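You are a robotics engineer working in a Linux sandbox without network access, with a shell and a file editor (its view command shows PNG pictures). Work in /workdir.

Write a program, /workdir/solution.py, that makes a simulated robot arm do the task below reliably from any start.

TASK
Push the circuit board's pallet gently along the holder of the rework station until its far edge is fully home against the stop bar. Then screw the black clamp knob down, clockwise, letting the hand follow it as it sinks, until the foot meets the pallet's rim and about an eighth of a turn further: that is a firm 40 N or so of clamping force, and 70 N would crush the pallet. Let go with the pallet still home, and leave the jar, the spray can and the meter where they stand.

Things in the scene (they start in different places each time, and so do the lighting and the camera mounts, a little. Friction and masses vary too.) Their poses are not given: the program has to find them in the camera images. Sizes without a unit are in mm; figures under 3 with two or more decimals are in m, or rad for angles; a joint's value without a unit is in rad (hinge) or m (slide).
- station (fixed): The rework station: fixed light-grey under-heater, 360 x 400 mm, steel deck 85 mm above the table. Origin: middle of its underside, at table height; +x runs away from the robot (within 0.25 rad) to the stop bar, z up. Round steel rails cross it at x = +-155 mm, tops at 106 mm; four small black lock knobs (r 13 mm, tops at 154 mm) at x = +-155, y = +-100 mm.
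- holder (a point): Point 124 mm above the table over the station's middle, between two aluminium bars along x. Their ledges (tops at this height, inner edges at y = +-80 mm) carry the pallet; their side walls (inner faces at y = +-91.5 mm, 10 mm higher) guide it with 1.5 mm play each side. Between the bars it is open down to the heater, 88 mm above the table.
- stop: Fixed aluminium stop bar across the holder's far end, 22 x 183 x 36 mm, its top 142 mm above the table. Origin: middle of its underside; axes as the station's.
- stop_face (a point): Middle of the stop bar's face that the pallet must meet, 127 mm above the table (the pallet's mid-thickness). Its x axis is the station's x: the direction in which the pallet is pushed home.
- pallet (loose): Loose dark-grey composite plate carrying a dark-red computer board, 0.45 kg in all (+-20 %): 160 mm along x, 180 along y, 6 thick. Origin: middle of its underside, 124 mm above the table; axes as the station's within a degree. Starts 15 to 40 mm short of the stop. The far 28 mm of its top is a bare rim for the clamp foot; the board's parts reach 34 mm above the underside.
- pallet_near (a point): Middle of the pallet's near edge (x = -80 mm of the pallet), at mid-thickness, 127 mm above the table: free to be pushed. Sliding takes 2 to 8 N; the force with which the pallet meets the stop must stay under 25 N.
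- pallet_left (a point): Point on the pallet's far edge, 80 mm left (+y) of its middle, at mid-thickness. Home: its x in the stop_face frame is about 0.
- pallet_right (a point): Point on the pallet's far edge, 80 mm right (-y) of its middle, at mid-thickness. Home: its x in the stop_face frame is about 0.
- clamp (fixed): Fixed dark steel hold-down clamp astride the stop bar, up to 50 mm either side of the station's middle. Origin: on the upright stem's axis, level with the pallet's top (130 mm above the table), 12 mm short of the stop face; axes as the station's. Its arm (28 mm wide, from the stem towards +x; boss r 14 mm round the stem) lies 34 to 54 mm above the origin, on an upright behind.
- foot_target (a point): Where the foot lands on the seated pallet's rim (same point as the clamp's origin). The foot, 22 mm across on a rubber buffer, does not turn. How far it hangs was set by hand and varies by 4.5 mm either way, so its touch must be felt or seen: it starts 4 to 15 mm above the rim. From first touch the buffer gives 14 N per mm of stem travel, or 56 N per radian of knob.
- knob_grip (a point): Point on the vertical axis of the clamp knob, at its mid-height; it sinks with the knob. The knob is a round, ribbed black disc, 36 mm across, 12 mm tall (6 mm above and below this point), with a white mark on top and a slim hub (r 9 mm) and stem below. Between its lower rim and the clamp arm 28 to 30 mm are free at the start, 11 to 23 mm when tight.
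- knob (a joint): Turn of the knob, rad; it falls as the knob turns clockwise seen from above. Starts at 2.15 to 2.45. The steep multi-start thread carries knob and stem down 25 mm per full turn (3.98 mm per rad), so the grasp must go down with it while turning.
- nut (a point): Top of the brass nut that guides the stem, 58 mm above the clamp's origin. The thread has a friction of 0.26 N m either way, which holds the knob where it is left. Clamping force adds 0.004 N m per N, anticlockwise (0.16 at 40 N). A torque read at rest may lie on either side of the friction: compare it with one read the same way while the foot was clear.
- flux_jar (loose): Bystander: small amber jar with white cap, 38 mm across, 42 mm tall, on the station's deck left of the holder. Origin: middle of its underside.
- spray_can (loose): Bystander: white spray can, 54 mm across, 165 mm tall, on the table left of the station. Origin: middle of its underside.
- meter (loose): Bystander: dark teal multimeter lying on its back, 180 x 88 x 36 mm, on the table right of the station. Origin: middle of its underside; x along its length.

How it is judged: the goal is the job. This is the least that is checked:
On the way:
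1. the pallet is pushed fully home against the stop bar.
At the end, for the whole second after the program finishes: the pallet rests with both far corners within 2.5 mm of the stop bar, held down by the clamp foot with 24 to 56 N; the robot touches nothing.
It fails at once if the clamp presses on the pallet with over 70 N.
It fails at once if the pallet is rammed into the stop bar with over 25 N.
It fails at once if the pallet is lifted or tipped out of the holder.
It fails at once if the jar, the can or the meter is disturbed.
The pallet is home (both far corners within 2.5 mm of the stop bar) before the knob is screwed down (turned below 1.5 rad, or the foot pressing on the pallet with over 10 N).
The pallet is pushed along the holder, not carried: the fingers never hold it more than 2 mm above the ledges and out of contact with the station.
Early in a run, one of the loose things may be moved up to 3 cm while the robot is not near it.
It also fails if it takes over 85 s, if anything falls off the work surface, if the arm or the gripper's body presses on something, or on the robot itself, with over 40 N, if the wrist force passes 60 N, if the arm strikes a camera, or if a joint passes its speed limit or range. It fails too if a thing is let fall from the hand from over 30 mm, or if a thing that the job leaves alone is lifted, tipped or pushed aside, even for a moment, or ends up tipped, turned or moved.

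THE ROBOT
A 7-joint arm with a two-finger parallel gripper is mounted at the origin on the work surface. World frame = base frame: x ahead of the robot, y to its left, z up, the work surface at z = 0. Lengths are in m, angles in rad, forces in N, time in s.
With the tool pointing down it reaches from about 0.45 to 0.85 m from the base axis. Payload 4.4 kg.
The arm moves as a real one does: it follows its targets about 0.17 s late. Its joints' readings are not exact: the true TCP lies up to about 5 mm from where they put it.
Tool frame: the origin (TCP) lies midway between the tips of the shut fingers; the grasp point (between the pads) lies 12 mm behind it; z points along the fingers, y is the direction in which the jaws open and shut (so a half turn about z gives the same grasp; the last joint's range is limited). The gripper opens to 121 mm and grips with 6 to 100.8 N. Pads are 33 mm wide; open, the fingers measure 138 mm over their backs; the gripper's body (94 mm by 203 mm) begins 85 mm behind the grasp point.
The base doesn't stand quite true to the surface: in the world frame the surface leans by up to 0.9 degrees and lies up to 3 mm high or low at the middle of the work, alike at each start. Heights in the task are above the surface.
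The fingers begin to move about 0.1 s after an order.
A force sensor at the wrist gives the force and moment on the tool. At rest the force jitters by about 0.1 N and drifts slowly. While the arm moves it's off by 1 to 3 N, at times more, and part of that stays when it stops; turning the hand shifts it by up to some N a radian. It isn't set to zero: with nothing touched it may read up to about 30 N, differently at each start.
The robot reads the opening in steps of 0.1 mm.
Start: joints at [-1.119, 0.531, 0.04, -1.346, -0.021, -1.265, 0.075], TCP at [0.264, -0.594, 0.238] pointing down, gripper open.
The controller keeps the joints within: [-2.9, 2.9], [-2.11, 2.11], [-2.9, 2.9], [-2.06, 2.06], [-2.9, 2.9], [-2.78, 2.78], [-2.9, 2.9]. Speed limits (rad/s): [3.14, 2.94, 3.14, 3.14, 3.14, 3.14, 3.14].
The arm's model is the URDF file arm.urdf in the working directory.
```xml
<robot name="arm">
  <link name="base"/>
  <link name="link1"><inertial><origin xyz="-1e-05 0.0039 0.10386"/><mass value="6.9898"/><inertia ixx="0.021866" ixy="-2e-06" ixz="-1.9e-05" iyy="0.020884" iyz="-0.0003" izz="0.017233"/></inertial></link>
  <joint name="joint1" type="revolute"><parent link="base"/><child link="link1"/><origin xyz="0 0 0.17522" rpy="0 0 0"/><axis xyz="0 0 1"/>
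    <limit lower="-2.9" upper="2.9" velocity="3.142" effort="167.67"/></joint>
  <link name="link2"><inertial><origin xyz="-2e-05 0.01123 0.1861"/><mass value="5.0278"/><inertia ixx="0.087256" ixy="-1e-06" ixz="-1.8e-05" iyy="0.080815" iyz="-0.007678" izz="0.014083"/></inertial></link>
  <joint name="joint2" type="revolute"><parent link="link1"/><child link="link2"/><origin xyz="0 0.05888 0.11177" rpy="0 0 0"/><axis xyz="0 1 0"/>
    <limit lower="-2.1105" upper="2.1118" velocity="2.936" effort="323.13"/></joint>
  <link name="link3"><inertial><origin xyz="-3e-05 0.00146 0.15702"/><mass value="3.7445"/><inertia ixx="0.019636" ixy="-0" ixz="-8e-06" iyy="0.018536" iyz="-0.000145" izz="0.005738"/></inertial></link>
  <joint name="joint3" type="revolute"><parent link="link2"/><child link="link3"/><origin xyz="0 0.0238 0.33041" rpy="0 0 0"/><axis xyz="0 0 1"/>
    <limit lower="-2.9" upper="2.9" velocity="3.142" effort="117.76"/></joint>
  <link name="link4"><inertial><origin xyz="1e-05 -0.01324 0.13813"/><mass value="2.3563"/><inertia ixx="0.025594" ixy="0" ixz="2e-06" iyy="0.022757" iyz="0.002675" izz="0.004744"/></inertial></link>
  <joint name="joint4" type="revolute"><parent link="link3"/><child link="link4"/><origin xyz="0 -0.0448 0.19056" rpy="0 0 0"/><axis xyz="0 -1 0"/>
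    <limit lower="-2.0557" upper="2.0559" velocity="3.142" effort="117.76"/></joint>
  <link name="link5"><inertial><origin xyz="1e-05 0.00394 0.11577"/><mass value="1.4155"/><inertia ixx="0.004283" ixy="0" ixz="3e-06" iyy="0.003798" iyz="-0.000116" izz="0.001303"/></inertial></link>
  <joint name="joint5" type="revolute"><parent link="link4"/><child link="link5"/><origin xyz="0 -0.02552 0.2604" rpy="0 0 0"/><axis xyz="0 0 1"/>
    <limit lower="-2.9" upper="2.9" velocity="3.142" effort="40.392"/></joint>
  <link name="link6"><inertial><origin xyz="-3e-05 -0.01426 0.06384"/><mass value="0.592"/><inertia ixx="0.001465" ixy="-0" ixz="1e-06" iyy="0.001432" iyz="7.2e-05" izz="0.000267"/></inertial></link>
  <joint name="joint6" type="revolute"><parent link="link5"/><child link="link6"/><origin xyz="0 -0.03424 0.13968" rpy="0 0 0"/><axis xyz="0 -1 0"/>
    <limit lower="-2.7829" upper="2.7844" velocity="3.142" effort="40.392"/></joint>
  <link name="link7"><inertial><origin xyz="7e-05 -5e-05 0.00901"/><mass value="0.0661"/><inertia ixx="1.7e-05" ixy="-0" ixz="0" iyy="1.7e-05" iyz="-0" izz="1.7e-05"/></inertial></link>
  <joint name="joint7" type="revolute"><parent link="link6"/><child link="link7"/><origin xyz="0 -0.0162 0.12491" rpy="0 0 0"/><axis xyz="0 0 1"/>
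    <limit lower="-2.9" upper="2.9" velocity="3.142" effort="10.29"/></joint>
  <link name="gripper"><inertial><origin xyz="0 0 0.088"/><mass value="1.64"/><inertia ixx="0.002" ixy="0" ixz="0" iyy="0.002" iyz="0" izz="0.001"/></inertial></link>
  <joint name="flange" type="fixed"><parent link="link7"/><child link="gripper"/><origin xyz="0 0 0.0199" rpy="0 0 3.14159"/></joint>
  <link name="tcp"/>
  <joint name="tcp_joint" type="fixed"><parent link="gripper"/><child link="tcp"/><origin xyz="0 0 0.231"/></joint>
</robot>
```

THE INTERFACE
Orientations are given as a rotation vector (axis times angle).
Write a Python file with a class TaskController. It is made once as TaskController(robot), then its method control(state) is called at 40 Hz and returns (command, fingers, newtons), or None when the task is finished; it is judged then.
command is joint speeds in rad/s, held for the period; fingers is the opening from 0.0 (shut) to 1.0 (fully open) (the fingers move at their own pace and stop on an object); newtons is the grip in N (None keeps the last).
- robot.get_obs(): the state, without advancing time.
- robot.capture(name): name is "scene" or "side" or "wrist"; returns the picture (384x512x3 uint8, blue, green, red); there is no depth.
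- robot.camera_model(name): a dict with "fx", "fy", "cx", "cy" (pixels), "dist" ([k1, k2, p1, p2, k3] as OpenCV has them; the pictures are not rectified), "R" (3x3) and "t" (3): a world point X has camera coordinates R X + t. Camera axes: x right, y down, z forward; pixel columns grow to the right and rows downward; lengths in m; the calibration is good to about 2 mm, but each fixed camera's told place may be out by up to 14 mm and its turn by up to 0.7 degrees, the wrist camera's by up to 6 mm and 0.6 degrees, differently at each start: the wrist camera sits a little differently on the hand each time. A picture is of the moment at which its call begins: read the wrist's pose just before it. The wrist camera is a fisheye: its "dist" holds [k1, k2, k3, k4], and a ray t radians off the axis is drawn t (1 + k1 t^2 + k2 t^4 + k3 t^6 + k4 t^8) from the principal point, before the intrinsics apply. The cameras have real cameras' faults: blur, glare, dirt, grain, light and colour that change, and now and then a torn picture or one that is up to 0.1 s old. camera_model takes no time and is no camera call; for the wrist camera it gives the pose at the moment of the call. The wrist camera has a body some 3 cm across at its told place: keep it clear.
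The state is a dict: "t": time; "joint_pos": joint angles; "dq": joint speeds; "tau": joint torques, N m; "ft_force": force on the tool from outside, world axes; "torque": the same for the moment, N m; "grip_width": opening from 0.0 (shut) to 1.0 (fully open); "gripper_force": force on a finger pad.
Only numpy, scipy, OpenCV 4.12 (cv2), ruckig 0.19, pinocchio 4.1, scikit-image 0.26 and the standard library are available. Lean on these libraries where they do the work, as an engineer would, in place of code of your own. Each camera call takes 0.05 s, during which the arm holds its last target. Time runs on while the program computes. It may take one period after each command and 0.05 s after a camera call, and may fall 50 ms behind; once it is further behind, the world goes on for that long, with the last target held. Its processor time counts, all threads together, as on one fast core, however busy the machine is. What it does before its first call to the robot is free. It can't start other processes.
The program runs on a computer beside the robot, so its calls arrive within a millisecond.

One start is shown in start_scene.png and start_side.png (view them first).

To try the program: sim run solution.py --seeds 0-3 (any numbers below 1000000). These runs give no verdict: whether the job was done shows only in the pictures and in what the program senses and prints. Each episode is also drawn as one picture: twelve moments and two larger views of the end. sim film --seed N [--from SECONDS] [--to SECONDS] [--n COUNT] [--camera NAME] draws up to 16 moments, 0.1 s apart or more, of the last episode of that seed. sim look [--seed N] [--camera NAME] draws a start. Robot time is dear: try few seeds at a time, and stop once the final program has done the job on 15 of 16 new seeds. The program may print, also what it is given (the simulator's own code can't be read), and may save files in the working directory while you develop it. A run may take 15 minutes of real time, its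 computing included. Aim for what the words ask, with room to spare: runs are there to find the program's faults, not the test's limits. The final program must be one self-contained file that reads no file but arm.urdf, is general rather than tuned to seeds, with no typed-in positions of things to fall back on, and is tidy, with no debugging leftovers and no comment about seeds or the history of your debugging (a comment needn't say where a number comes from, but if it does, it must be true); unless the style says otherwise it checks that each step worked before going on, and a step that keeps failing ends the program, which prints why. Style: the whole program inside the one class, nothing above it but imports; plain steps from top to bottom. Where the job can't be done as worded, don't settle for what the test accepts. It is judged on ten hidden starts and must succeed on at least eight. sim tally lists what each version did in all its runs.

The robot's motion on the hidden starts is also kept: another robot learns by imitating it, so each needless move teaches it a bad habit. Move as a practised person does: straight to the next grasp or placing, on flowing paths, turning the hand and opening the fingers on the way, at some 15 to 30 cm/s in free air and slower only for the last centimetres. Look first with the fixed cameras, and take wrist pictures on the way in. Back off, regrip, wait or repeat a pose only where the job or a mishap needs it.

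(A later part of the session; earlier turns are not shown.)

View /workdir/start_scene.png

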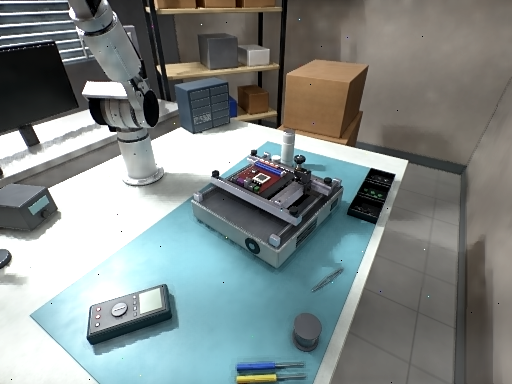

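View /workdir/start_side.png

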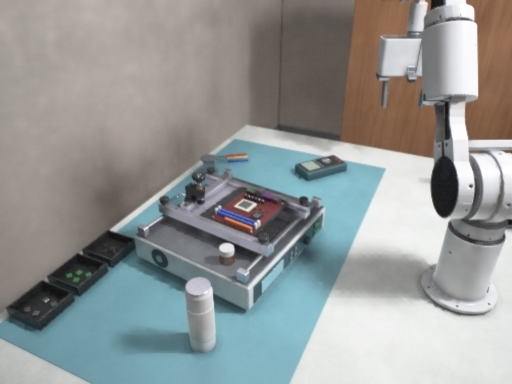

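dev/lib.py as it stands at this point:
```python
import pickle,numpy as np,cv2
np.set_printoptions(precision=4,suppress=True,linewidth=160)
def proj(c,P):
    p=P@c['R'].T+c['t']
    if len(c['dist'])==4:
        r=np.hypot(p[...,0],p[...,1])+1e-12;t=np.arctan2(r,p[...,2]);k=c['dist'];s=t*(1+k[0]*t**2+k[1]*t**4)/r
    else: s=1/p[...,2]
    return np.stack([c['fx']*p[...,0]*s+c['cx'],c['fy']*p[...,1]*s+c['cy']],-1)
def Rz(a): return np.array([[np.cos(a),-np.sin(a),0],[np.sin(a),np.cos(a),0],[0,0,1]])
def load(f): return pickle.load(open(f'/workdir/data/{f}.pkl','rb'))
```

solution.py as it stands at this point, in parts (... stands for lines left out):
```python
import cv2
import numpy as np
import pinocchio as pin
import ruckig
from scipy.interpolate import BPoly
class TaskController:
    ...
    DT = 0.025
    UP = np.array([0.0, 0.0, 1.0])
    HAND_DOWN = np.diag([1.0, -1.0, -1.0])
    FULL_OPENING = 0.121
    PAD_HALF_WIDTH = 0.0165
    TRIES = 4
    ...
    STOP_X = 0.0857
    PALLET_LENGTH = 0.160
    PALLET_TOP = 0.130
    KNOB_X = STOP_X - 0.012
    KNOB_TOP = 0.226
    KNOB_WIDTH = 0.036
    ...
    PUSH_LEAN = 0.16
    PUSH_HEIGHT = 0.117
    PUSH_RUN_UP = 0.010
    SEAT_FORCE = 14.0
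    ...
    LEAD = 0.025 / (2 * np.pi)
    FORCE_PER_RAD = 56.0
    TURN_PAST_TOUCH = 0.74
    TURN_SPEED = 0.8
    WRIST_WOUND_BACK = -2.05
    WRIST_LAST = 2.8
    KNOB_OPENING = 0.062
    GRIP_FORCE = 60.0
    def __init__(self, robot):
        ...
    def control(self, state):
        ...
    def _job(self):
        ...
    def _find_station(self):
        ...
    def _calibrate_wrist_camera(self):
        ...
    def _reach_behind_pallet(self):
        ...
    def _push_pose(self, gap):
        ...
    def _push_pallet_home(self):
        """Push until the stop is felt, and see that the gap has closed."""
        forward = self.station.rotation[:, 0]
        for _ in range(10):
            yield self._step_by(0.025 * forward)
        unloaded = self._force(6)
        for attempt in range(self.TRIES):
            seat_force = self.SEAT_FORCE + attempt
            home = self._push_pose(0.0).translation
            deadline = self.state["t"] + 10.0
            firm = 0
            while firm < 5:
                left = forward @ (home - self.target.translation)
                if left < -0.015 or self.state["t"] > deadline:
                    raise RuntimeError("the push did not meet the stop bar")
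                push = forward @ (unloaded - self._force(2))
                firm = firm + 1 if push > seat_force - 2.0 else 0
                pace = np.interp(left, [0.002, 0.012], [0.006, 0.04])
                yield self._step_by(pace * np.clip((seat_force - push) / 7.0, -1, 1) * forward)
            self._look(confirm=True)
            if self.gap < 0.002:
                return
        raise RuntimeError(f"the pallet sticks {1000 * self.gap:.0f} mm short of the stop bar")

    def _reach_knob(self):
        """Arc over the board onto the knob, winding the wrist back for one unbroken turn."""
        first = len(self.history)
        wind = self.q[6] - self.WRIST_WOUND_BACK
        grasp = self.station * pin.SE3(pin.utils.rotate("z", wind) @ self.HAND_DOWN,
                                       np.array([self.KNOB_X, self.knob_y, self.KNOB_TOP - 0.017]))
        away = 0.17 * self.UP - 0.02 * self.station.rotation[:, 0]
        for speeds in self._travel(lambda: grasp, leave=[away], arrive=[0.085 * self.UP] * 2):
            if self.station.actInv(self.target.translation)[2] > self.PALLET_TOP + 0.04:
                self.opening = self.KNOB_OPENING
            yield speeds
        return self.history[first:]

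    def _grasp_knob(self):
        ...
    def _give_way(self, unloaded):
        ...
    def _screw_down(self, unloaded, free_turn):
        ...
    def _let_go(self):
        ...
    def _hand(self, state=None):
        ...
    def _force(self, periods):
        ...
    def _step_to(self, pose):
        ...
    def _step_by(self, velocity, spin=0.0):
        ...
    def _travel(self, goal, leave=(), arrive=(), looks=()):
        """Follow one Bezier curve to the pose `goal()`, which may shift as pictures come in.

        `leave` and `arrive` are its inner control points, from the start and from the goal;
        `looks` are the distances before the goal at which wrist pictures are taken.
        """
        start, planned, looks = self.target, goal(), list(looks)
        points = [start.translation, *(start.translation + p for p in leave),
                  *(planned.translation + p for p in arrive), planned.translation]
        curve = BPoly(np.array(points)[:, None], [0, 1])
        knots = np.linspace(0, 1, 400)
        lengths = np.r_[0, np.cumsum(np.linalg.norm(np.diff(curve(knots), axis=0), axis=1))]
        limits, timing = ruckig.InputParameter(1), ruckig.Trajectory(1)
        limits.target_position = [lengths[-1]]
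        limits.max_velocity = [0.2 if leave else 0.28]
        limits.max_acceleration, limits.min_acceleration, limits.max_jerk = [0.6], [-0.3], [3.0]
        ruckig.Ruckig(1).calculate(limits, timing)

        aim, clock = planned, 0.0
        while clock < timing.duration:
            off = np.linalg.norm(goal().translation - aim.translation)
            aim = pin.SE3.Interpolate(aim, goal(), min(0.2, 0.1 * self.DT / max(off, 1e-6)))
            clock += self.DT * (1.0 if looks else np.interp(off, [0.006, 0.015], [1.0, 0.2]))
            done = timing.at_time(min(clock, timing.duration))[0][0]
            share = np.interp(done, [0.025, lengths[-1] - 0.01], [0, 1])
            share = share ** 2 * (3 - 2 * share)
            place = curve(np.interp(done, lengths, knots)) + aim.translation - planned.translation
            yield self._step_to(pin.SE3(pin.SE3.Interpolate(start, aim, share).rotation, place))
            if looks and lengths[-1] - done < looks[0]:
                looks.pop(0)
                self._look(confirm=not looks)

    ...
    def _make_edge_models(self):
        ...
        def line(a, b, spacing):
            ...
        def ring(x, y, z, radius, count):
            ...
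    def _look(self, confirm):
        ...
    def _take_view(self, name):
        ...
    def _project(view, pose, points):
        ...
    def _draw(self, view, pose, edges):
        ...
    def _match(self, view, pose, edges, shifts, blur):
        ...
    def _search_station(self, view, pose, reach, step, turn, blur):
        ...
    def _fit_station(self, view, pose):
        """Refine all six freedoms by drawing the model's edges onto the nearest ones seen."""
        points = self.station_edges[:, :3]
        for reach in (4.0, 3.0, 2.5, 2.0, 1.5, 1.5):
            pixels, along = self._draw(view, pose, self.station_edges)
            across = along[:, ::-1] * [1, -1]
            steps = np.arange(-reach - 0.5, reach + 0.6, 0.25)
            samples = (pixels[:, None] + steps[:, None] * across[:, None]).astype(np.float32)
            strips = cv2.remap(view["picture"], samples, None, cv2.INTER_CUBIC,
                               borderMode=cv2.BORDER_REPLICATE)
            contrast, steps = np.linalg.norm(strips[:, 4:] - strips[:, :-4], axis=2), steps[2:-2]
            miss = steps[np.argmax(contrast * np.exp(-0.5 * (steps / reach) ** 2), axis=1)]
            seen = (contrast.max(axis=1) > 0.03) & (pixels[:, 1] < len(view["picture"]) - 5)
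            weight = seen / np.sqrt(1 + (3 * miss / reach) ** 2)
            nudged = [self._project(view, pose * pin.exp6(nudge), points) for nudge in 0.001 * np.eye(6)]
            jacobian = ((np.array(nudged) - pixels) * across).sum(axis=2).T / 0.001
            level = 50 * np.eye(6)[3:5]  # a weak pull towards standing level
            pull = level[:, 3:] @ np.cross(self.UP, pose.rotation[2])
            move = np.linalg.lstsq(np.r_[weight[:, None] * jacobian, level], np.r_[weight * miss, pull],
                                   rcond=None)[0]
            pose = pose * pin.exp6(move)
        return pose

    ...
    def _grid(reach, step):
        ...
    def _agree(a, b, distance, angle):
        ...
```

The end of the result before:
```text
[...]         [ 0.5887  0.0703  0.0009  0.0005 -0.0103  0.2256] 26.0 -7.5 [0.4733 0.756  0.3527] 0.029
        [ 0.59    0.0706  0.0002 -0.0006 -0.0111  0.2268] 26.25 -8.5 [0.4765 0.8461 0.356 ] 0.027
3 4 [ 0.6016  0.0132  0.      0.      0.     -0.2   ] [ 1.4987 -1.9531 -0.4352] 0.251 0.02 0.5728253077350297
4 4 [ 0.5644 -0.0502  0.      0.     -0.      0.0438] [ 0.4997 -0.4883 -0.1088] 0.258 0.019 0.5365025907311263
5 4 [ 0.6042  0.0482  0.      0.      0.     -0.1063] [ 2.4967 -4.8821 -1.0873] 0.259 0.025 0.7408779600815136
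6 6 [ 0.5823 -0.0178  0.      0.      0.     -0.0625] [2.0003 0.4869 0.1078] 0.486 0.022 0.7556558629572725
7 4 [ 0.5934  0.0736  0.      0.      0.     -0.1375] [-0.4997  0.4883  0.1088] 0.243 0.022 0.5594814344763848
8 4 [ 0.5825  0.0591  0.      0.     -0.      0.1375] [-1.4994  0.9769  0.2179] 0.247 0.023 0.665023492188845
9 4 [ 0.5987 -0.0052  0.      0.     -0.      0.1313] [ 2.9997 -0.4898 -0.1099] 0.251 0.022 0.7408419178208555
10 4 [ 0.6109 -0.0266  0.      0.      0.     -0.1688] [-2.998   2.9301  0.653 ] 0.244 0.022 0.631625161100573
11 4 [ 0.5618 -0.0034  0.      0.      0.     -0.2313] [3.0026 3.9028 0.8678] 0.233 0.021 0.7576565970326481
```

```bash
cd /workdir; sed -i 's/level = 50 \*/level = 20 */' solution.py; cat > dev/logged.py <<'E'
import pickle,numpy as np,pinocchio as pin
ns={};exec(open('/workdir/solution.py').read(),ns);Base=ns['TaskController']
class Rec:
    def __init__(s,r): s.r=r;s.pics=[]
    def get_obs(s): return s.r.get_obs()
    def camera_model(s,n): return s.r.camera_model(n)
    def capture(s,n):
        o=s.r.get_obs();c=s.r.camera_model(n);im=s.r.capture(n);s.pics.append((n,o,c,im));return im
class TaskController(Base):
    def __init__(s,r): super().__init__(Rec(r));s.L=[];s.looks=[]
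    def _look(s,*a,**k):
        n=len(s.robot.pics);r=super()._look(*a,**k);s.looks.append((len(s.robot.pics)-1,s.station.homogeneous,s.gap,s.knob_y))
        print('look',round(s.state['t'],2),len(s.robot.pics)-n,(1e3*np.r_[s.station.translation,pin.rpy.matrixToRpy(s.station.rotation),s.gap,s.knob_y]).round(1).tolist());return r
    def control(s,st):
        out=super().control(st);g=s.job.gi_yieldfrom
        s.L.append(dict(st,ph=g.__name__ if g else '',qc=s.q.copy(),tg=s.target.homogeneous,hand=s._hand().homogeneous))
        if out is None:
            k='%05d'%(abs(s.robot.camera_model('scene')['t'][0])*1e7%1e5);print('log',k)
            pickle.dump(dict(L=s.L,pics=s.robot.pics,looks=s.looks,shift=s.camera_shift),open(f'/workdir/data/run_{k}.pkl','wb'))
        return out
E
cat > dev/show.py <<'E'
import sys;from lib import *
d=load('run_'+sys.argv[1]);S=d['looks'][-1][1];Si=np.linalg.inv(S)
for i,s in enumerate(d['L']):
    if any(a in s['ph'] for a in sys.argv[3:]) and i%int(sys.argv[2])==0:
        f=lambda v,n=1:' '.join(f'{x:7.{n}f}' for x in v)
        print(f"{s['t']:5.2f} {s['ph'][1:6]}",f((Si@s['tg'])[:3,3]*1e3),'|',f((Si@s['hand'])[:3,3]*1e3),'|',f(S[:3,:3].T@s['ft_force']),'|',f([*s['torque'],s['tau'][6],s['joint_pos'][6]],3),f([s['grip_width']*121,s['gripper_force']]))
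E
sim run dev/logged.py --seeds 0 | tee o.txt; python dev/show.py $(grep -oP 'log \K\d+' o.txt) 3 push grasp screw let
```

```text
seed 0: stopped at 7.40 s: the force at the wrist passed 60 N (7.4 s, 0.15 s of it while the program computed)
  peaks (forces smoothed over 0.04 s; joint_speed as a share of its limit): {'wrist_N': 60.29, 'joint_speed': 0.67}
  printed:
    look 2.27 1 [598.6, -41.3, -3.8, -37.1, -28.5, -260.0, 26.0, 55.8]
    look 2.92 2 [596.2, -35.2, 3.6, 7.6, -2.5, -237.7, 26.7, 43.0]
    look 6.22 1 [595.5, -36.4, 4.0, 9.3, -4.4, -241.0, -0.8, 41.8]
seed 0 drawn, picture: /workdir/pics/film_16_0.png
1 run
Traceback (most recent call last):
  File "/workdir/dev/show.py", line 2, in <module>
    d=load('run_'+sys.argv[1]);S=d['looks'][-1][1];Si=np.linalg.inv(S)
  File "/workdir/dev/lib.py", line 10, in load
    def load(f): return pickle.load(open(f'/workdir/data/{f}.pkl','rb'))
                                    ~~~~^^^^^^^^^^^^^^^^^^^^^^^^^^^^^^^
FileNotFoundError: [Errno 2] No such file or directory: '/workdir/data/run_3.pkl'
```

```bash
cd /workdir; sim film --seed 0 --from 6.2 --to 7.4 --n 9 --camera side
```

View /workdir/pics/film_16_0.png

```text
picture: /workdir/pics/part_0_0.png
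```

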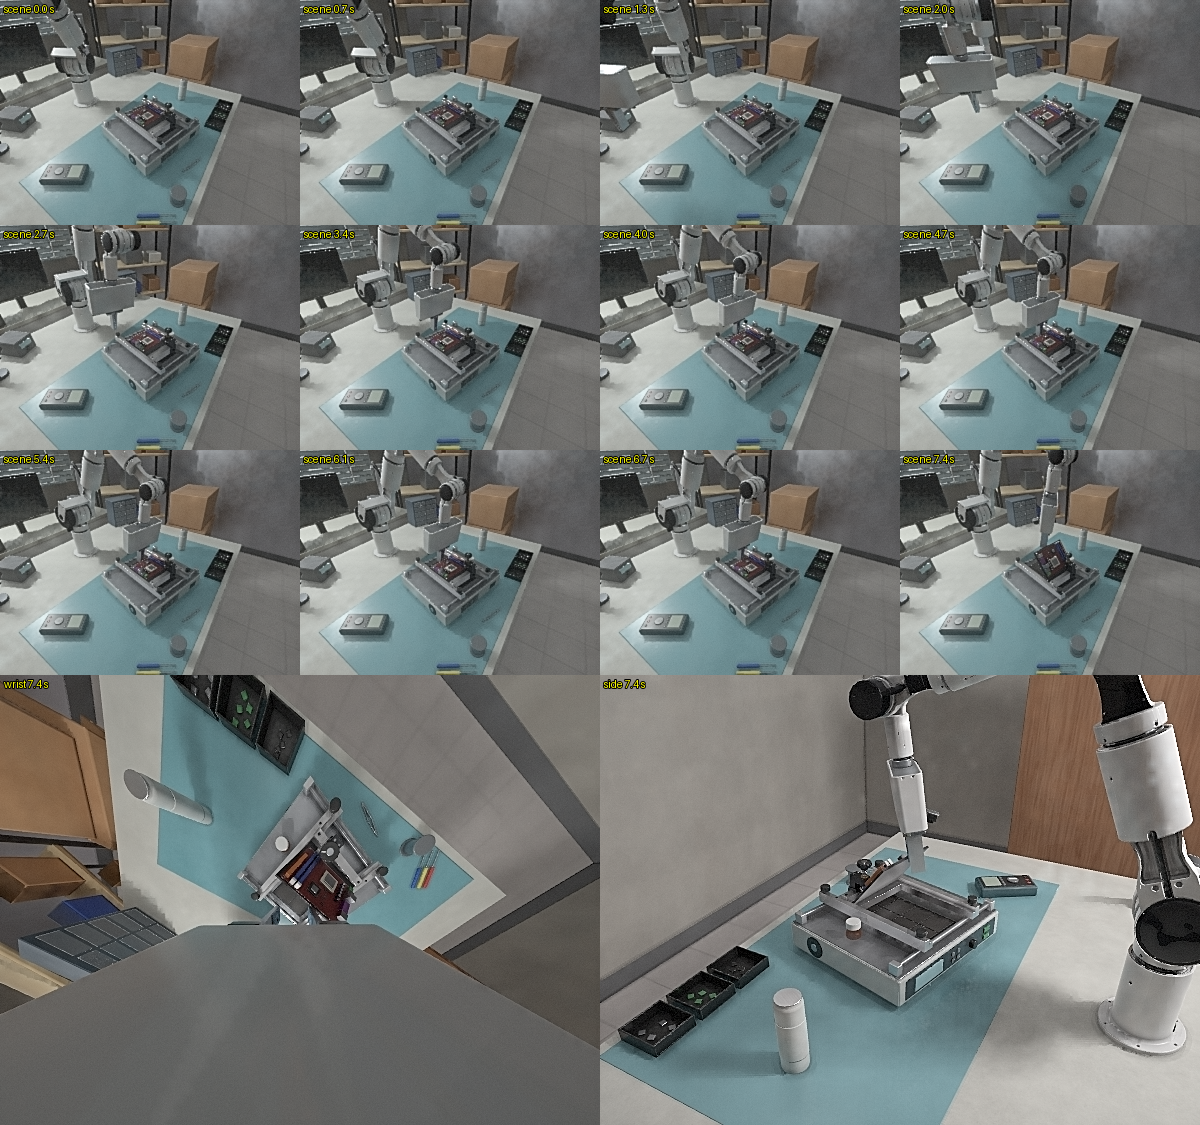

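```bash
cd /workdir; python - <<'E'
s=open('solution.py').read()
s=s.replace('''            if self.gap < 0.002:
                return
        raise RuntimeError(f"the pallet sticks {1000 * self.gap:.0f} mm short of the stop bar")
''','''            if self.gap < 0.002:
                break
        else:
            raise RuntimeError(f"the pallet sticks {1000 * self.gap:.0f} mm short of the stop bar")
        # Rising while still pressing would drag the pallet's edge up, so ease off first.
        touching = self._hand().translation
        while forward @ (touching - self.target.translation) < 0.006:
            yield self._step_by(-0.04 * forward)
''')
s=s.replace('''away = 0.17 * self.UP - 0.02 * self.station.rotation[:, 0]
''','''away = [0.06 * self.UP - 0.008 * self.station.rotation[:, 0], 0.15 * self.UP]
''').replace('leave=[away], arrive=[0.085 * self.UP] * 2','leave=away, arrive=[0.11 * self.UP, 0.06 * self.UP]')
s=s.replace("[0.025, lengths","[0.035, lengths")
open('solution.py','w').write(s)
s=open('dev/logged.py').read()
s=s.replace("if out is None:","if out is None or len(s.L)%40==0:").replace(";print('log',k)","\n            if len(s.L)<=40: print('LOG',k)")
open('dev/logged.py','w').write(s)
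E
sim run dev/logged.py --seeds 0 | tee o.txt; python dev/show.py $(grep -oP 'LOG \K\d+' o.txt) 3 push grasp screw let
```

```text
seed 0: ran (16.5 s, 0.15 s of it while the program computed)
  peaks (forces smoothed over 0.04 s; joint_speed as a share of its limit): {'wrist_N': 17.43, 'joint_speed': 0.77}
  printed:
    LOG 99735
    look 2.27 1 [596.6, -41.7, -2.6, -37.3, -23.1, -237.5, 25.0, 55.8]
    look 2.92 2 [596.1, -35.2, 3.8, 6.9, -6.1, -236.7, 26.2, 42.3]
    look 6.28 1 [595.6, -36.3, 3.9, 11.2, -5.2, -241.4, -0.8, 41.8]
seed 0 drawn, picture: /workdir/pics/film_17_0.png
1 run
 0.00 reach  -187.8  -617.9   241.8 |  -187.8  -617.9   241.8 |     4.4    18.6   -29.2 |   0.543  -0.033   0.146   0.040   0.075   121.0     0.0
 0.42 reach  -187.8  -617.4   241.8 |  -187.8  -617.9   241.8 |     4.3    18.5   -29.1 |   0.546  -0.028   0.153   0.002   0.075   121.0     0.0
 0.50 reach  -187.6  -615.2   241.8 |  -187.8  -617.9   241.8 |     4.3    18.5   -29.1 |   0.545  -0.033   0.147   0.098   0.075   117.5     0.0
 0.57 reach  -187.1  -610.2   241.9 |  -187.9  -617.7   241.8 |     3.8    18.4   -29.6 |   0.509  -0.016   0.146   0.196   0.076   107.0     0.0
 0.65 reach  -186.2  -601.8   242.1 |  -188.0  -616.2   241.6 |     3.9    18.5   -29.0 |   0.477  -0.012   0.146   0.147   0.078    95.1     0.0
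 0.72 reach  -185.1  -590.0   242.2 |  -187.7  -612.2   241.6 |     3.6    16.6   -29.5 |   0.463  -0.002   0.145   0.134   0.083    82.8     0.0
 0.80 reach  -183.6  -574.9   242.4 |  -187.1  -605.2   241.8 |     3.5    17.7   -30.1 |   0.457   0.005   0.144   0.200   0.091    70.4     0.0
 0.88 reach  -181.8  -556.7   242.6 |  -186.0  -594.9   242.2 |     3.9    17.2   -30.1 |   0.459   0.003   0.152   0.152   0.103    58.2     0.0
 0.95 reach  -179.8  -536.6   242.7 |  -184.5  -581.3   242.7 |     3.6    16.3   -30.4 |   0.461   0.002   0.151   0.179   0.119    45.8     0.0
 1.02 reach  -177.8  -515.7   242.7 |  -182.7  -564.8   243.1 |     6.1    19.6   -29.1 |   0.484  -0.017   0.142   0.207   0.136    33.4     0.0
 1.10 reach  -175.7  -494.8   242.6 |  -180.7  -546.0   243.4 |     4.3    18.2   -29.7 |   0.506  -0.017   0.143   0.161   0.152    21.1     0.0
 1.18 reach  -173.7  -473.9   242.4 |  -178.5  -525.8   243.8 |     4.6    17.5   -29.0 |   0.523  -0.032   0.146   0.100   0.167     8.7     0.0
 1.25 reach  -171.6  -453.0   242.1 |  -176.3  -505.1   244.0 |     3.6    18.6   -29.0 |   0.522  -0.039   0.135   0.056   0.180     1.8     0.0
 1.32 reach  -169.6  -432.1   241.7 |  -174.2  -484.3   243.9 |     2.5    18.5   -29.7 |   0.513  -0.056   0.129   0.171   0.190     0.4     0.0
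 1.40 reach  -167.5  -411.3   241.2 |  -172.1  -463.3   243.7 |     3.4    20.8   -30.0 |   0.514  -0.059   0.134   0.151   0.197     0.4     0.0
 1.48 reach  -165.5  -390.4   240.5 |  -170.0  -442.4   243.3 |     4.1    19.1   -28.5 |   0.492  -0.061   0.128   0.086   0.202     0.4     0.0
 1.55 reach  -163.5  -369.5   239.6 |  -167.9  -421.5   242.8 |     3.2    19.8   -28.6 |   0.480  -0.092   0.116   0.148   0.205     0.4     0.0
 1.62 reach  -161.4  -348.6   238.6 |  -165.9  -400.6   242.1 |     3.8    20.2   -27.5 |   0.472  -0.103   0.106   0.161   0.207     0.4     0.0
 1.70 reach  -159.4  -327.7   237.5 |  -163.8  -379.8   241.3 |     3.7    18.7   -29.3 |   0.437  -0.114   0.093   0.073   0.207     0.4     0.0
 1.77 reach  -157.3  -306.9   236.1 |  -161.7  -359.0   240.4 |     2.5    20.0   -30.2 |   0.426  -0.142   0.089  -0.118   0.207     0.4     0.0
 1.85 reach  -155.3  -286.0   234.6 |  -159.3  -338.3   239.3 |     4.9    18.1   -30.0 |   0.400  -0.156   0.077  -0.169   0.205     0.4     0.0
 1.93 reach  -153.2  -265.2   232.8 |  -157.0  -317.5   238.0 |     5.3    19.5   -28.9 |   0.393  -0.192   0.065  -0.117   0.203     0.4     0.0
 2.00 reach  -151.2  -244.4   230.7 |  -154.9  -296.7   236.5 |     3.7    18.2   -28.7 |   0.384  -0.197   0.058  -0.134   0.201     0.4     0.0
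 2.08 reach  -149.2  -223.6   228.4 |  -152.9  -275.8   234.8 |     3.4    18.2   -29.4 |   0.363  -0.225   0.049  -0.118   0.199     0.4     0.0
 2.15 reach  -147.2  -202.9   225.8 |  -150.8  -255.0   232.8 |     1.8    19.2   -29.8 |   0.350  -0.253   0.038  -0.169   0.197     0.4     0.0
 2.23 reach  -145.1  -182.2   222.8 |  -148.8  -234.2   230.6 |     2.4    17.3   -28.5 |   0.326  -0.288   0.027  -0.086   0.196     0.4     0.0
 2.35 reach  -143.7  -166.3   217.6 |  -145.3  -199.8   226.8 |     3.6    20.3   -30.0 |   0.473  -0.394  -0.007  -0.157   0.196     0.4     0.0
 2.42 reach  -142.3  -150.9   211.8 |  -144.2  -183.9   224.4 |     3.2    18.6   -29.7 |   0.341  -0.343  -0.009   0.164   0.196     0.4     0.0
 2.50 reach  -140.6  -133.1   206.4 |  -143.4  -171.2   220.7 |     2.3    17.1   -29.4 |   0.262  -0.345  -0.005   0.162   0.198     0.4     0.0
 2.58 reach  -138.8  -114.2   200.7 |  -142.3  -157.2   216.0 |     1.9    16.8   -28.3 |   0.263  -0.353  -0.011   0.202   0.202     0.4     0.0
 2.65 reach  -136.9   -94.9   194.5 |  -140.8  -140.7   210.8 |     3.3    17.5   -28.7 |   0.305  -0.370  -0.018   0.191   0.209     0.4     0.0
 2.73 reach  -135.1   -76.0   187.5 |  -139.0  -122.7   205.3 |     3.7    19.3   -31.2 |   0.333  -0.394  -0.022   0.157   0.218     0.4     0.0
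 2.80 reach  -133.4   -58.8   179.8 |  -137.1  -103.9   199.3 |     4.1    18.4   -31.0 |   0.376  -0.427  -0.033   0.133   0.228     0.4     0.0
 2.88 reach  -132.0   -43.6   171.6 |  -135.2   -85.4   192.6 |     3.6    17.3   -28.7 |   0.412  -0.463  -0.049   0.130   0.239     0.4     0.0
 3.05 reach  -131.3   -31.6   167.0 |  -132.6   -48.6   175.4 |     3.0    18.8   -28.7 |   0.596  -0.583  -0.088   0.172   0.265     0.4     0.0
 3.12 reach  -130.7   -20.5   160.6 |  -132.7   -41.3   171.3 |     2.4    18.1   -30.0 |   0.378  -0.467  -0.061  -0.136   0.268     0.4     0.0
 3.20 reach  -130.1   -12.0   152.8 |  -132.1   -34.2   168.7 |     2.0    16.5   -28.5 |   0.298  -0.434  -0.055  -0.219   0.263     0.4     0.0
 3.27 reach  -129.7    -6.0   144.4 |  -130.4   -25.4   164.2 |     3.4    17.6   -27.3 |   0.315  -0.487  -0.064  -0.162   0.256     0.4     0.0
 3.35 reach  -129.4    -2.2   136.5 |  -129.4   -17.1   157.1 |     2.3    16.1   -28.7 |   0.307  -0.469  -0.074  -0.151   0.253     0.4     0.0
 3.42 reach  -129.3    -0.2   129.5 |  -128.4   -10.1   149.1 |     2.2    17.9   -28.0 |   0.306  -0.534  -0.082  -0.128   0.252     0.4     0.0
 3.50 reach  -129.2     0.8   123.9 |  -128.2    -5.1   140.9 |     3.4    18.9   -30.2 |   0.311  -0.531  -0.079   0.034   0.252     0.4     0.0
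 3.58 reach  -129.2     1.1   119.9 |  -128.5    -2.0   133.4 |     3.1    17.6   -29.5 |   0.296  -0.518  -0.079   0.095   0.253     0.4     0.0
 3.65 reach  -129.2     1.1   117.6 |  -128.7    -0.3   127.3 |     2.0    17.8   -30.0 |   0.284  -0.521  -0.083   0.169   0.253     0.4     0.0
 3.73 reach  -129.2     1.1   116.8 |  -128.8     0.5   122.7 |     1.9    17.6   -29.4 |   0.258  -0.522  -0.077   0.163   0.253     0.4     0.0
 3.80 push_  -128.6     1.1   116.7 |  -128.8     0.9   119.8 |     3.0    17.5   -29.0 |   0.255  -0.520  -0.077   0.099   0.253     0.4     0.0
 3.88 push_  -126.7     1.2   116.8 |  -128.7     1.0   118.3 |     2.6    17.9   -29.1 |   0.251  -0.491  -0.071   0.126   0.253     0.4     0.0
 3.95 push_  -124.8     1.2   116.8 |  -128.5     1.1   117.7 |     2.0    17.8   -29.1 |   0.248  -0.455  -0.075   0.022   0.253     0.4     0.0
 4.03 push_  -123.0     1.2   116.8 |  -127.3     1.4   117.4 |     1.8    18.3   -28.9 |   0.256  -0.483  -0.076  -0.107   0.253     0.4     0.0
 4.10 push_  -120.0     1.2   116.8 |  -125.1     2.0   117.3 |     2.9    17.6   -29.0 |   0.257  -0.518  -0.076  -0.108   0.252     0.4     0.0
 4.17 push_  -117.0     1.2   116.8 |  -123.2     2.2   117.3 |     2.5    17.3   -28.9 |   0.266  -0.493  -0.077  -0.130   0.252     0.4     0.0
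 4.25 push_  -114.0     1.2   116.8 |  -120.7     2.2   117.3 |     2.9    17.2   -28.5 |   0.258  -0.507  -0.084  -0.101   0.251     0.4     0.0
 4.33 push_  -111.0     1.2   116.8 |  -118.2     1.9   117.3 |     0.0    17.7   -28.1 |   0.362  -0.056  -0.076  -0.114   0.250     0.4     0.9
 4.40 push_  -108.0     1.2   116.8 |  -115.4     1.6   117.2 |     0.1    17.8   -27.2 |   0.344  -0.096  -0.078  -0.116   0.249     0.4     0.9
 4.47 push_  -105.0     1.3   116.8 |  -112.1     1.5   117.2 |     1.4    18.4   -27.8 |   0.344  -0.133  -0.077  -0.140   0.248     0.4     0.9
 4.55 push_  -102.2     1.3   116.8 |  -109.0     1.4   117.3 |     1.5    18.6   -27.9 |   0.349  -0.125  -0.077  -0.114   0.247     0.4     0.9
 4.62 push_  -100.1     1.3   116.8 |  -106.0     1.4   117.3 |     1.6    17.4   -27.2 |   0.352  -0.119  -0.078  -0.106   0.246     0.4     0.9
 4.70 push_   -98.5     1.3   116.8 |  -103.1     1.3   117.2 |     1.0    17.2   -26.5 |   0.355  -0.116  -0.076  -0.110   0.245     0.4     1.0
 4.78 push_   -97.3     1.3   116.8 |  -100.8     1.3   117.2 |     0.9    17.1   -26.5 |   0.354  -0.095  -0.076  -0.126   0.244     0.4     1.0
 4.85 push_   -96.3     1.3   116.8 |   -99.0     1.3   117.2 |     1.3    17.3   -26.8 |   0.348  -0.076  -0.072  -0.164   0.243     0.4     1.0
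 4.92 push_   -95.6     1.3   116.8 |   -97.5     1.3   117.3 |     1.2    18.0   -26.6 |   0.360  -0.103  -0.081  -0.173   0.243     0.4     1.0
 5.00 push_   -95.0     1.3   116.8 |   -96.4     1.3   117.3 |     1.3    17.6   -27.0 |   0.350  -0.103  -0.077  -0.126   0.243     0.4     1.0
 5.08 push_   -94.6     1.3   116.8 |   -95.5     1.3   117.3 |     1.2    17.4   -27.5 |   0.346  -0.114  -0.077  -0.099   0.242     0.4     0.9
 5.15 push_   -94.1     1.3   116.8 |   -94.9     1.3   117.3 |     0.5    17.3   -27.6 |   0.344  -0.116  -0.068  -0.140   0.242     0.4     0.9
 5.22 push_   -93.7     1.3   116.8 |   -94.4     1.3   117.3 |     1.3    17.4   -27.1 |   0.346  -0.116  -0.082  -0.226   0.242     0.4     0.9
 5.30 push_   -93.2     1.3   116.8 |   -93.9     1.3   117.3 |     1.3    17.6   -27.5 |   0.351  -0.122  -0.071  -0.123   0.242     0.4     0.9
 5.38 push_   -92.8     1.3   116.8 |   -93.6     1.3   117.3 |    -0.2    18.3   -26.8 |   0.506   0.115  -0.088  -0.116   0.242     0.4     1.5
 5.45 push_   -92.3     1.3   116.8 |   -93.5     1.3   117.3 |    -1.3    18.7   -25.8 |   0.700   0.365  -0.097  -0.156   0.241     0.4     2.1
 5.53 push_   -91.9     1.3   116.8 |   -93.2     1.4   117.3 |    -1.8    19.1   -25.3 |   0.882   0.490  -0.114  -0.035   0.241     0.4     2.5
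 5.60 push_   -91.4     1.3   116.8 |   -93.1     1.4   117.3 |    -3.7    19.6   -24.4 |   1.078   0.888  -0.121  -0.112   0.241     0.4     3.4
 5.67 push_   -91.0     1.3   116.8 |   -93.1     1.4   117.3 |    -4.5    20.1   -23.5 |   1.220   1.139  -0.131  -0.068   0.241     0.4     4.0
 5.75 push_   -90.5     1.3   116.8 |   -93.1     1.4   117.3 |    -5.6    20.0   -22.9 |   1.303   1.389  -0.131  -0.105   0.241     0.4     4.6
 5.83 push_   -90.2     1.3   116.8 |   -93.1     1.4   117.3 |    -6.7    20.2   -22.1 |   1.385   1.635  -0.138  -0.111   0.241     0.4     5.2
 5.90 push_   -89.9     1.3   116.8 |   -93.1     1.4   117.3 |    -7.7    20.2   -21.1 |   1.463   1.873  -0.141  -0.167   0.241     0.4     5.8
 5.97 push_   -89.6     1.3   116.8 |   -93.1     1.4   117.3 |    -8.5    20.3   -20.4 |   1.529   2.081  -0.155  -0.160   0.240     0.4     6.3
 6.05 push_   -89.4     1.3   116.8 |   -93.1     1.4   117.3 |    -9.3    20.5   -19.9 |   1.595   2.269  -0.155  -0.092   0.240     0.4     6.7
 6.12 push_   -89.2     1.3   116.8 |   -93.0     1.4   117.3 |   -10.0    20.7   -19.6 |   1.639   2.412  -0.154  -0.088   0.240     0.4     7.0
 6.20 push_   -89.1     1.3   116.8 |   -93.0     1.4   117.3 |   -10.4    20.7   -19.2 |   1.672   2.525  -0.150  -0.063   0.240     0.4     7.3
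 6.28 push_   -90.1     1.3   116.8 |   -93.0     1.4   117.3 |   -10.8    20.6   -18.9 |   1.700   2.613  -0.157  -0.101   0.240     0.4     7.5
 6.40 push_   -93.1     1.3   116.8 |   -93.0     1.4   117.3 |   -11.0    20.6   -18.7 |   1.714   2.664  -0.156  -0.070   0.240     0.4     7.6
 6.47 push_   -96.1     1.3   116.8 |   -93.1     1.4   117.3 |    -8.0    21.4   -18.0 |   1.672   1.946  -0.170   0.047   0.240     0.4     6.2
 6.55 push_   -99.1     1.3   116.8 |   -93.2     1.3   117.2 |    -3.5    21.3   -21.5 |   1.507   0.779  -0.174   0.159   0.240     0.4     3.6
 8.88 grasp    73.7    41.8   209.0 |    73.9    42.2   212.3 |     4.4    14.5   -30.2 |   0.542  -0.526  -0.111  -0.127  -2.008    62.0     0.0
 8.95 grasp    73.7    41.8   209.0 |    74.0    42.0   211.1 |     3.9    13.9   -29.5 |   0.528  -0.518  -0.109  -0.141  -2.009    62.0     0.0
 9.03 grasp    73.7    41.8   209.0 |    74.2    41.9   210.6 |     4.5    14.2   -28.9 |   0.525  -0.509  -0.106  -0.175  -2.009    62.0     0.0
 9.10 grasp    73.7    41.8   209.0 |    74.2    41.8   210.4 |     4.3    14.2   -29.2 |   0.529  -0.513  -0.108  -0.145  -2.009    58.5     0.0
 9.18 grasp    73.7    41.8   209.0 |    74.2    41.8   210.3 |     4.5    14.3   -29.1 |   0.535  -0.516  -0.111  -0.120  -2.009    48.0     0.0
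 9.25 grasp    73.7    41.7   209.0 |    74.1    41.6   210.1 |    -0.0    10.7   -24.4 |  -0.248   1.049  -0.082  -0.100  -2.009    36.1     3.8
 9.32 grasp    73.7    41.7   209.1 |    73.8    41.3   210.1 |     2.2    13.8   -23.1 |   0.617  -0.084  -0.086  -0.126  -2.009    35.2    60.0
 9.40 screw    73.6    41.7   209.1 |    73.8    41.3   210.1 |     2.2    13.9   -23.1 |   0.607  -0.076  -0.085  -0.079  -2.009    35.2    60.0
 9.47 screw    73.6    41.7   209.1 |    73.8    41.3   210.1 |     2.4    13.6   -23.0 |   0.613  -0.092   0.025   0.239  -2.007    35.2    60.0
 9.55 screw    73.6    41.7   208.9 |    73.8    41.3   210.1 |     2.5    13.7   -24.9 |   0.583  -0.120   0.140   0.447  -1.994    35.2    60.0
 9.62 screw    73.5    41.7   208.7 |    73.8    41.3   210.0 |     3.6    13.8   -26.5 |   0.536  -0.158   0.151   0.506  -1.964    35.2    60.0
 9.70 screw    73.5    41.7   208.5 |    73.8    41.3   209.9 |     2.7    13.7   -28.1 |   0.471  -0.238   0.146   0.472  -1.919    35.2    60.0
 9.78 screw    73.5    41.7   208.3 |    73.8    41.2   209.7 |     2.7    13.5   -29.0 |   0.388  -0.316   0.150   0.423  -1.866    35.2    60.0
 9.85 screw    73.5    41.7   208.1 |    73.7    41.2   209.5 |     2.4    13.0   -28.3 |   0.311  -0.352   0.145   0.412  -1.808    35.2    60.0
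 9.93 screw    73.4    41.6   207.8 |    73.7    41.2   209.2 |     2.2    13.2   -29.6 |   0.234  -0.370   0.132   0.459  -1.750    35.2    60.0
10.00 screw    73.4    41.6   207.6 |    73.7    41.2   209.0 |     2.0    13.7   -29.7 |   0.136  -0.390   0.132   0.488  -1.690    35.2    60.0
10.07 screw    73.4    41.6   207.3 |    73.7    41.2   208.8 |     2.1    13.8   -29.4 |   0.125  -0.421   0.120   0.454  -1.630    35.2    60.0
10.15 screw    73.3    41.6   207.1 |    73.7    41.1   208.5 |     1.9    14.0   -29.9 |   0.110  -0.438   0.119   0.498  -1.570    35.2    60.0
10.22 screw    73.3    41.6   206.8 |    73.7    41.1   208.3 |     0.4    13.2   -28.8 |   0.027  -0.452   0.121   0.428  -1.510    35.2    60.0
10.30 screw    73.2    41.6   206.6 |    73.6    41.1   208.0 |     2.2    12.2   -28.5 |  -0.027  -0.459   0.119   0.489  -1.450    35.2    60.0
10.38 screw    73.2    41.6   206.4 |    73.6    41.0   207.8 |     1.9    12.1   -29.6 |  -0.091  -0.478   0.120   0.380  -1.390    35.2    60.0
10.45 screw    73.2    41.5   206.1 |    73.6    41.0   207.6 |     1.2    13.4   -29.7 |  -0.152  -0.485   0.118   0.489  -1.330    35.2    60.0
10.53 screw    73.1    41.5   205.9 |    73.6    41.0   207.3 |     1.8    12.2   -28.4 |  -0.224  -0.485   0.117   0.467  -1.270    35.2    60.0
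10.60 screw    73.1    41.5   205.7 |    73.5    40.9   207.1 |     2.3    12.2   -29.0 |  -0.288  -0.499   0.118   0.444  -1.210    35.2    60.0
10.68 screw    73.1    41.5   205.4 |    73.5    40.9   206.8 |     2.1    12.2   -27.9 |  -0.346  -0.494   0.122   0.431  -1.150    35.2    60.0
10.75 screw    73.0    41.4   205.2 |    73.5    40.9   206.6 |     1.5    11.5   -28.2 |  -0.403  -0.489   0.121   0.428  -1.090    35.2    60.0
10.82 screw    73.0    41.4   205.0 |    73.5    40.8   206.4 |     1.4    11.4   -29.6 |  -0.459  -0.484   0.118   0.487  -1.030    35.2    60.0
10.90 screw    72.9    41.4   204.7 |    73.4    40.8   206.2 |     2.2    12.5   -29.7 |  -0.469  -0.472   0.125   0.436  -0.971    35.2    60.0
10.97 screw    72.9    41.3   204.5 |    73.4    40.8   205.9 |     1.5    12.7   -29.2 |  -0.511  -0.460   0.130   0.445  -0.911    35.2    60.0
11.05 screw    72.8    41.3   204.2 |    73.3    40.7   205.7 |     2.4    13.9   -29.2 |  -0.548  -0.435   0.125   0.451  -0.851    35.2    60.0
11.12 screw    72.8    41.3   204.0 |    73.3    40.7   205.4 |     0.4    12.8   -29.0 |  -0.581  -0.402   0.138   0.479  -0.791    35.2    60.0
11.20 screw    72.7    41.3   203.7 |    73.2    40.7   205.2 |    -0.5    14.3   -30.0 |  -0.605  -0.377   0.141   0.412  -0.731    35.2    60.0
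11.28 screw    72.7    41.3   203.5 |    73.2    40.6   204.9 |     0.0    13.7   -28.5 |  -0.641  -0.338   0.147   0.450  -0.671    35.2    60.0
11.35 screw    72.6    41.3   203.3 |    73.1    40.6   204.7 |     0.2    13.6   -28.8 |  -0.651  -0.300   0.154   0.410  -0.611    35.2    60.0
11.43 screw    72.6    41.3   203.0 |    73.0    40.6   204.5 |     1.2    12.7   -31.0 |  -0.690  -0.282   0.160   0.384  -0.551    35.2    60.0
11.50 screw    72.5    41.3   202.8 |    73.0    40.6   204.2 |     0.8    14.0   -31.1 |  -0.688  -0.239   0.165   0.465  -0.491    35.2    60.0
11.57 screw    72.4    41.3   202.5 |    72.9    40.6   204.0 |     0.9    14.7   -28.8 |  -0.686  -0.203   0.171   0.456  -0.431    35.2    60.0
11.65 screw    72.4    41.3   202.3 |    72.8    40.5   203.7 |     1.3    14.8   -27.7 |  -0.664  -0.149   0.177   0.426  -0.370    35.2    60.0
11.72 screw    72.3    41.3   202.1 |    72.8    40.5   203.5 |     1.2    14.5   -27.6 |  -0.603  -0.096   0.189   0.445  -0.310    35.2    60.0
11.80 screw    72.3    41.3   201.8 |    72.7    40.5   203.3 |     0.3    15.6   -28.4 |  -0.535  -0.058   0.195   0.435  -0.250    35.2    60.0
11.88 screw    72.2    41.3   201.6 |    72.6    40.5   203.0 |     0.1    15.1   -29.1 |  -0.447  -0.017   0.202   0.383  -0.190    35.2    60.0
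11.95 screw    72.2    41.3   201.4 |    72.6    40.5   202.8 |     2.4    16.4   -29.3 |  -0.333   0.024   0.208   0.447  -0.130    35.2    60.0
12.03 screw    72.1    41.4   201.1 |    72.5    40.5   202.6 |     0.9    16.6   -29.3 |  -0.208   0.073   0.225   0.481  -0.070    35.2    60.0
12.10 screw    72.1    41.4   200.9 |    72.4    40.5   202.3 |     0.6    18.0   -29.3 |  -0.038   0.117   0.238   0.403  -0.010    35.2    60.0
12.18 screw    72.0    41.5   200.7 |    72.4    40.6   202.1 |     0.8    18.4   -29.1 |   0.048   0.168   0.250   0.400   0.050    35.2    60.0
12.25 screw    72.0    41.5   200.4 |    72.3    40.6   201.9 |     0.2    19.9   -28.2 |   0.136   0.217   0.269   0.424   0.110    35.2    60.0
12.32 screw    71.9    41.6   200.2 |    72.3    40.6   201.7 |     0.2    19.8   -27.8 |   0.208   0.261   0.286   0.461   0.170    35.2    60.0
12.40 screw    71.8    41.7   200.0 |    72.2    40.7   201.5 |    -0.7    19.7   -28.8 |   0.276   0.298   0.307   0.427   0.230    35.2    60.0
12.47 screw    71.8    41.8   199.8 |    72.2    40.7   201.3 |    -0.3    20.2   -26.9 |   0.354   0.310   0.321   0.464   0.290    35.2    60.0
12.55 screw    71.7    41.9   199.6 |    72.2    40.8   201.1 |     0.2    21.1   -26.6 |   0.439   0.329   0.348   0.485   0.350    35.2    60.0
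12.62 screw    71.6    42.0   199.3 |    72.1    40.9   200.9 |     0.5    20.1   -27.3 |   0.386   0.361   0.370   0.513   0.410    35.2    60.0
12.70 screw    71.6    42.1   199.1 |    72.1    40.9   200.7 |     1.1    18.6   -27.2 |   0.368   0.360   0.383   0.562   0.471    35.2    60.0
12.78 screw    71.5    42.2   198.9 |    72.1    41.0   200.5 |     1.4    20.2   -28.0 |   0.370   0.370   0.405   0.510   0.531    35.2    60.0
12.85 screw    71.5    42.2   198.7 |    72.0    41.1   200.3 |     0.9    19.7   -27.0 |   0.375   0.381   0.429   0.505   0.591    35.2    60.0
12.93 screw    71.4    42.3   198.5 |    72.0    41.2   200.1 |     2.3    19.1   -27.5 |   0.387   0.371   0.444   0.523   0.651    35.2    60.0
13.00 screw    71.4    42.4   198.4 |    72.0    41.2   199.9 |     2.5    19.1   -26.9 |   0.416   0.367   0.462   0.562   0.710    35.2    60.0
13.07 screw    71.4    42.5   198.3 |    72.0    41.3   199.7 |     3.1    20.4   -27.0 |   0.414   0.361   0.480   0.539   0.764    35.2    60.0
13.15 screw    71.4    42.6   198.3 |    72.0    41.4   199.6 |     3.2    19.5   -27.3 |   0.410   0.355   0.487   0.520   0.807    35.2    60.0
13.22 screw    71.3    42.7   198.2 |    72.0    41.4   199.5 |     2.6    19.3   -27.3 |   0.366   0.341   0.500   0.485   0.840    35.2    60.0
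13.30 screw    71.3    42.7   198.1 |    72.0    41.5   199.4 |     3.6    19.4   -28.0 |   0.341   0.338   0.514   0.523   0.870    35.2    60.0
13.38 screw    71.3    42.8   198.0 |    72.0    41.5   199.3 |     2.9    19.9   -27.8 |   0.324   0.323   0.523   0.533   0.899    35.2    60.0
13.45 screw    71.3    42.9   198.0 |    72.0    41.6   199.2 |     2.7    19.9   -26.7 |   0.289   0.325   0.531   0.603   0.925    35.2    60.0
13.53 let_g    71.3    43.0   197.9 |    71.9    41.6   199.1 |     2.8    19.5   -27.8 |   0.263   0.312   0.544   0.548   0.949    35.2    60.0
13.60 let_g    71.3    43.0   197.9 |    71.9    41.7   199.0 |     3.5    18.7   -28.1 |   0.170   0.308   0.535   0.531   0.971    35.2    60.0
13.68 let_g    71.3    43.0   197.9 |    71.9    41.8   199.0 |     3.8    18.1   -27.1 |   0.024   0.331   0.540   0.541   0.985    35.2    60.0
13.75 let_g    71.3    43.0   197.9 |    71.9    41.8   198.9 |     3.7    17.6   -26.8 |  -0.102   0.362   0.533   0.499   0.992    35.2    60.0
13.82 let_g    71.3    43.0   197.9 |    71.9    41.9   198.9 |     3.7    16.9   -26.5 |  -0.255   0.400   0.549   0.585   0.995    35.2    60.0
13.90 let_g    71.3    43.0   197.9 |    71.9    41.9   198.9 |     3.7    16.4   -26.0 |  -0.392   0.438   0.539   0.548   0.997    35.2    60.0
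13.97 let_g    71.3    43.0   197.9 |    71.9    42.0   198.9 |     3.5    15.9   -25.5 |  -0.521   0.469   0.541   0.563   0.997    35.2    60.0
14.05 let_g    71.3    43.0   197.9 |    72.0    42.2   198.9 |     3.9    19.0   -28.5 |   0.487  -0.070   0.139   0.099   0.998    36.5     0.0
14.12 let_g    71.3    43.0   197.9 |    71.9    43.0   198.5 |     3.7    18.9   -29.2 |   0.519  -0.011   0.132   0.056   0.999    45.3     0.0
14.20 let_g    71.3    43.0   197.9 |    71.8    43.2   198.4 |     3.8    18.7   -29.2 |   0.493  -0.009   0.132   0.094   0.999    56.7     0.0
14.28 let_g    71.3    43.0   197.9 |    71.8    43.3   198.3 |     3.8    18.5   -29.1 |   0.490  -0.015   0.128   0.163   0.999    60.9     0.0
14.35 let_g    71.3    43.0   198.0 |    71.8    43.3   198.3 |     3.7    18.5   -29.1 |   0.495  -0.011   0.132   0.130   0.999    61.8     0.0
14.43 let_g    71.3    43.0   198.9 |    71.8    43.3   198.3 |     3.7    18.5   -29.2 |   0.491  -0.006   0.133   0.127   0.999    62.0     0.0
14.50 let_g    71.3    43.0   201.9 |    71.8    43.4   198.3 |     3.7    18.6   -29.1 |   0.492  -0.008   0.131   0.134   0.999    62.0     0.0
14.57 let_g    71.3    43.1   207.8 |    71.6    43.3   198.4 |     3.9    18.4   -29.6 |   0.493  -0.023   0.129  -0.035   0.999    62.0     0.0
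14.65 let_g    71.4    43.2   215.7 |    71.0    43.1   200.2 |     3.6    18.2   -30.1 |   0.493  -0.009   0.135  -0.148   0.999    62.0     0.0
14.72 let_g    71.4    43.3   224.2 |    71.0    43.1   205.0 |     3.9    17.6   -29.7 |   0.494  -0.014   0.124  -0.134   0.999    62.0     0.0
14.80 let_g    71.4    43.3   232.2 |    71.4    43.3   212.4 |     3.7    18.5   -28.7 |   0.485  -0.016   0.130  -0.073   0.998    62.0     0.0
14.88 let_g    71.5    43.4   238.6 |    71.8    43.3   220.9 |     4.1    17.5   -30.4 |   0.490  -0.029   0.129  -0.089   0.998    62.0     0.0
14.95 let_g    71.5    43.5   243.3 |    72.1    43.4   229.3 |     3.4    17.9   -29.0 |   0.492  -0.011   0.138  -0.144   0.998    62.0     0.0
15.03 let_g    71.5    43.5   246.4 |    72.3    43.4   236.3 |     3.5    17.9   -29.4 |   0.498  -0.005   0.126  -0.145   0.998    62.0     0.0
15.10 let_g    71.5    43.5   247.7 |    72.2    43.5   241.7 |     3.2    19.4   -28.0 |   0.496  -0.002   0.137  -0.091   0.998    62.0     0.0
15.18 let_g    71.5    43.5   247.9 |    72.2    43.5   245.3 |     3.6    18.9   -28.6 |   0.490  -0.009   0.130  -0.162   0.997    62.0     0.0
```

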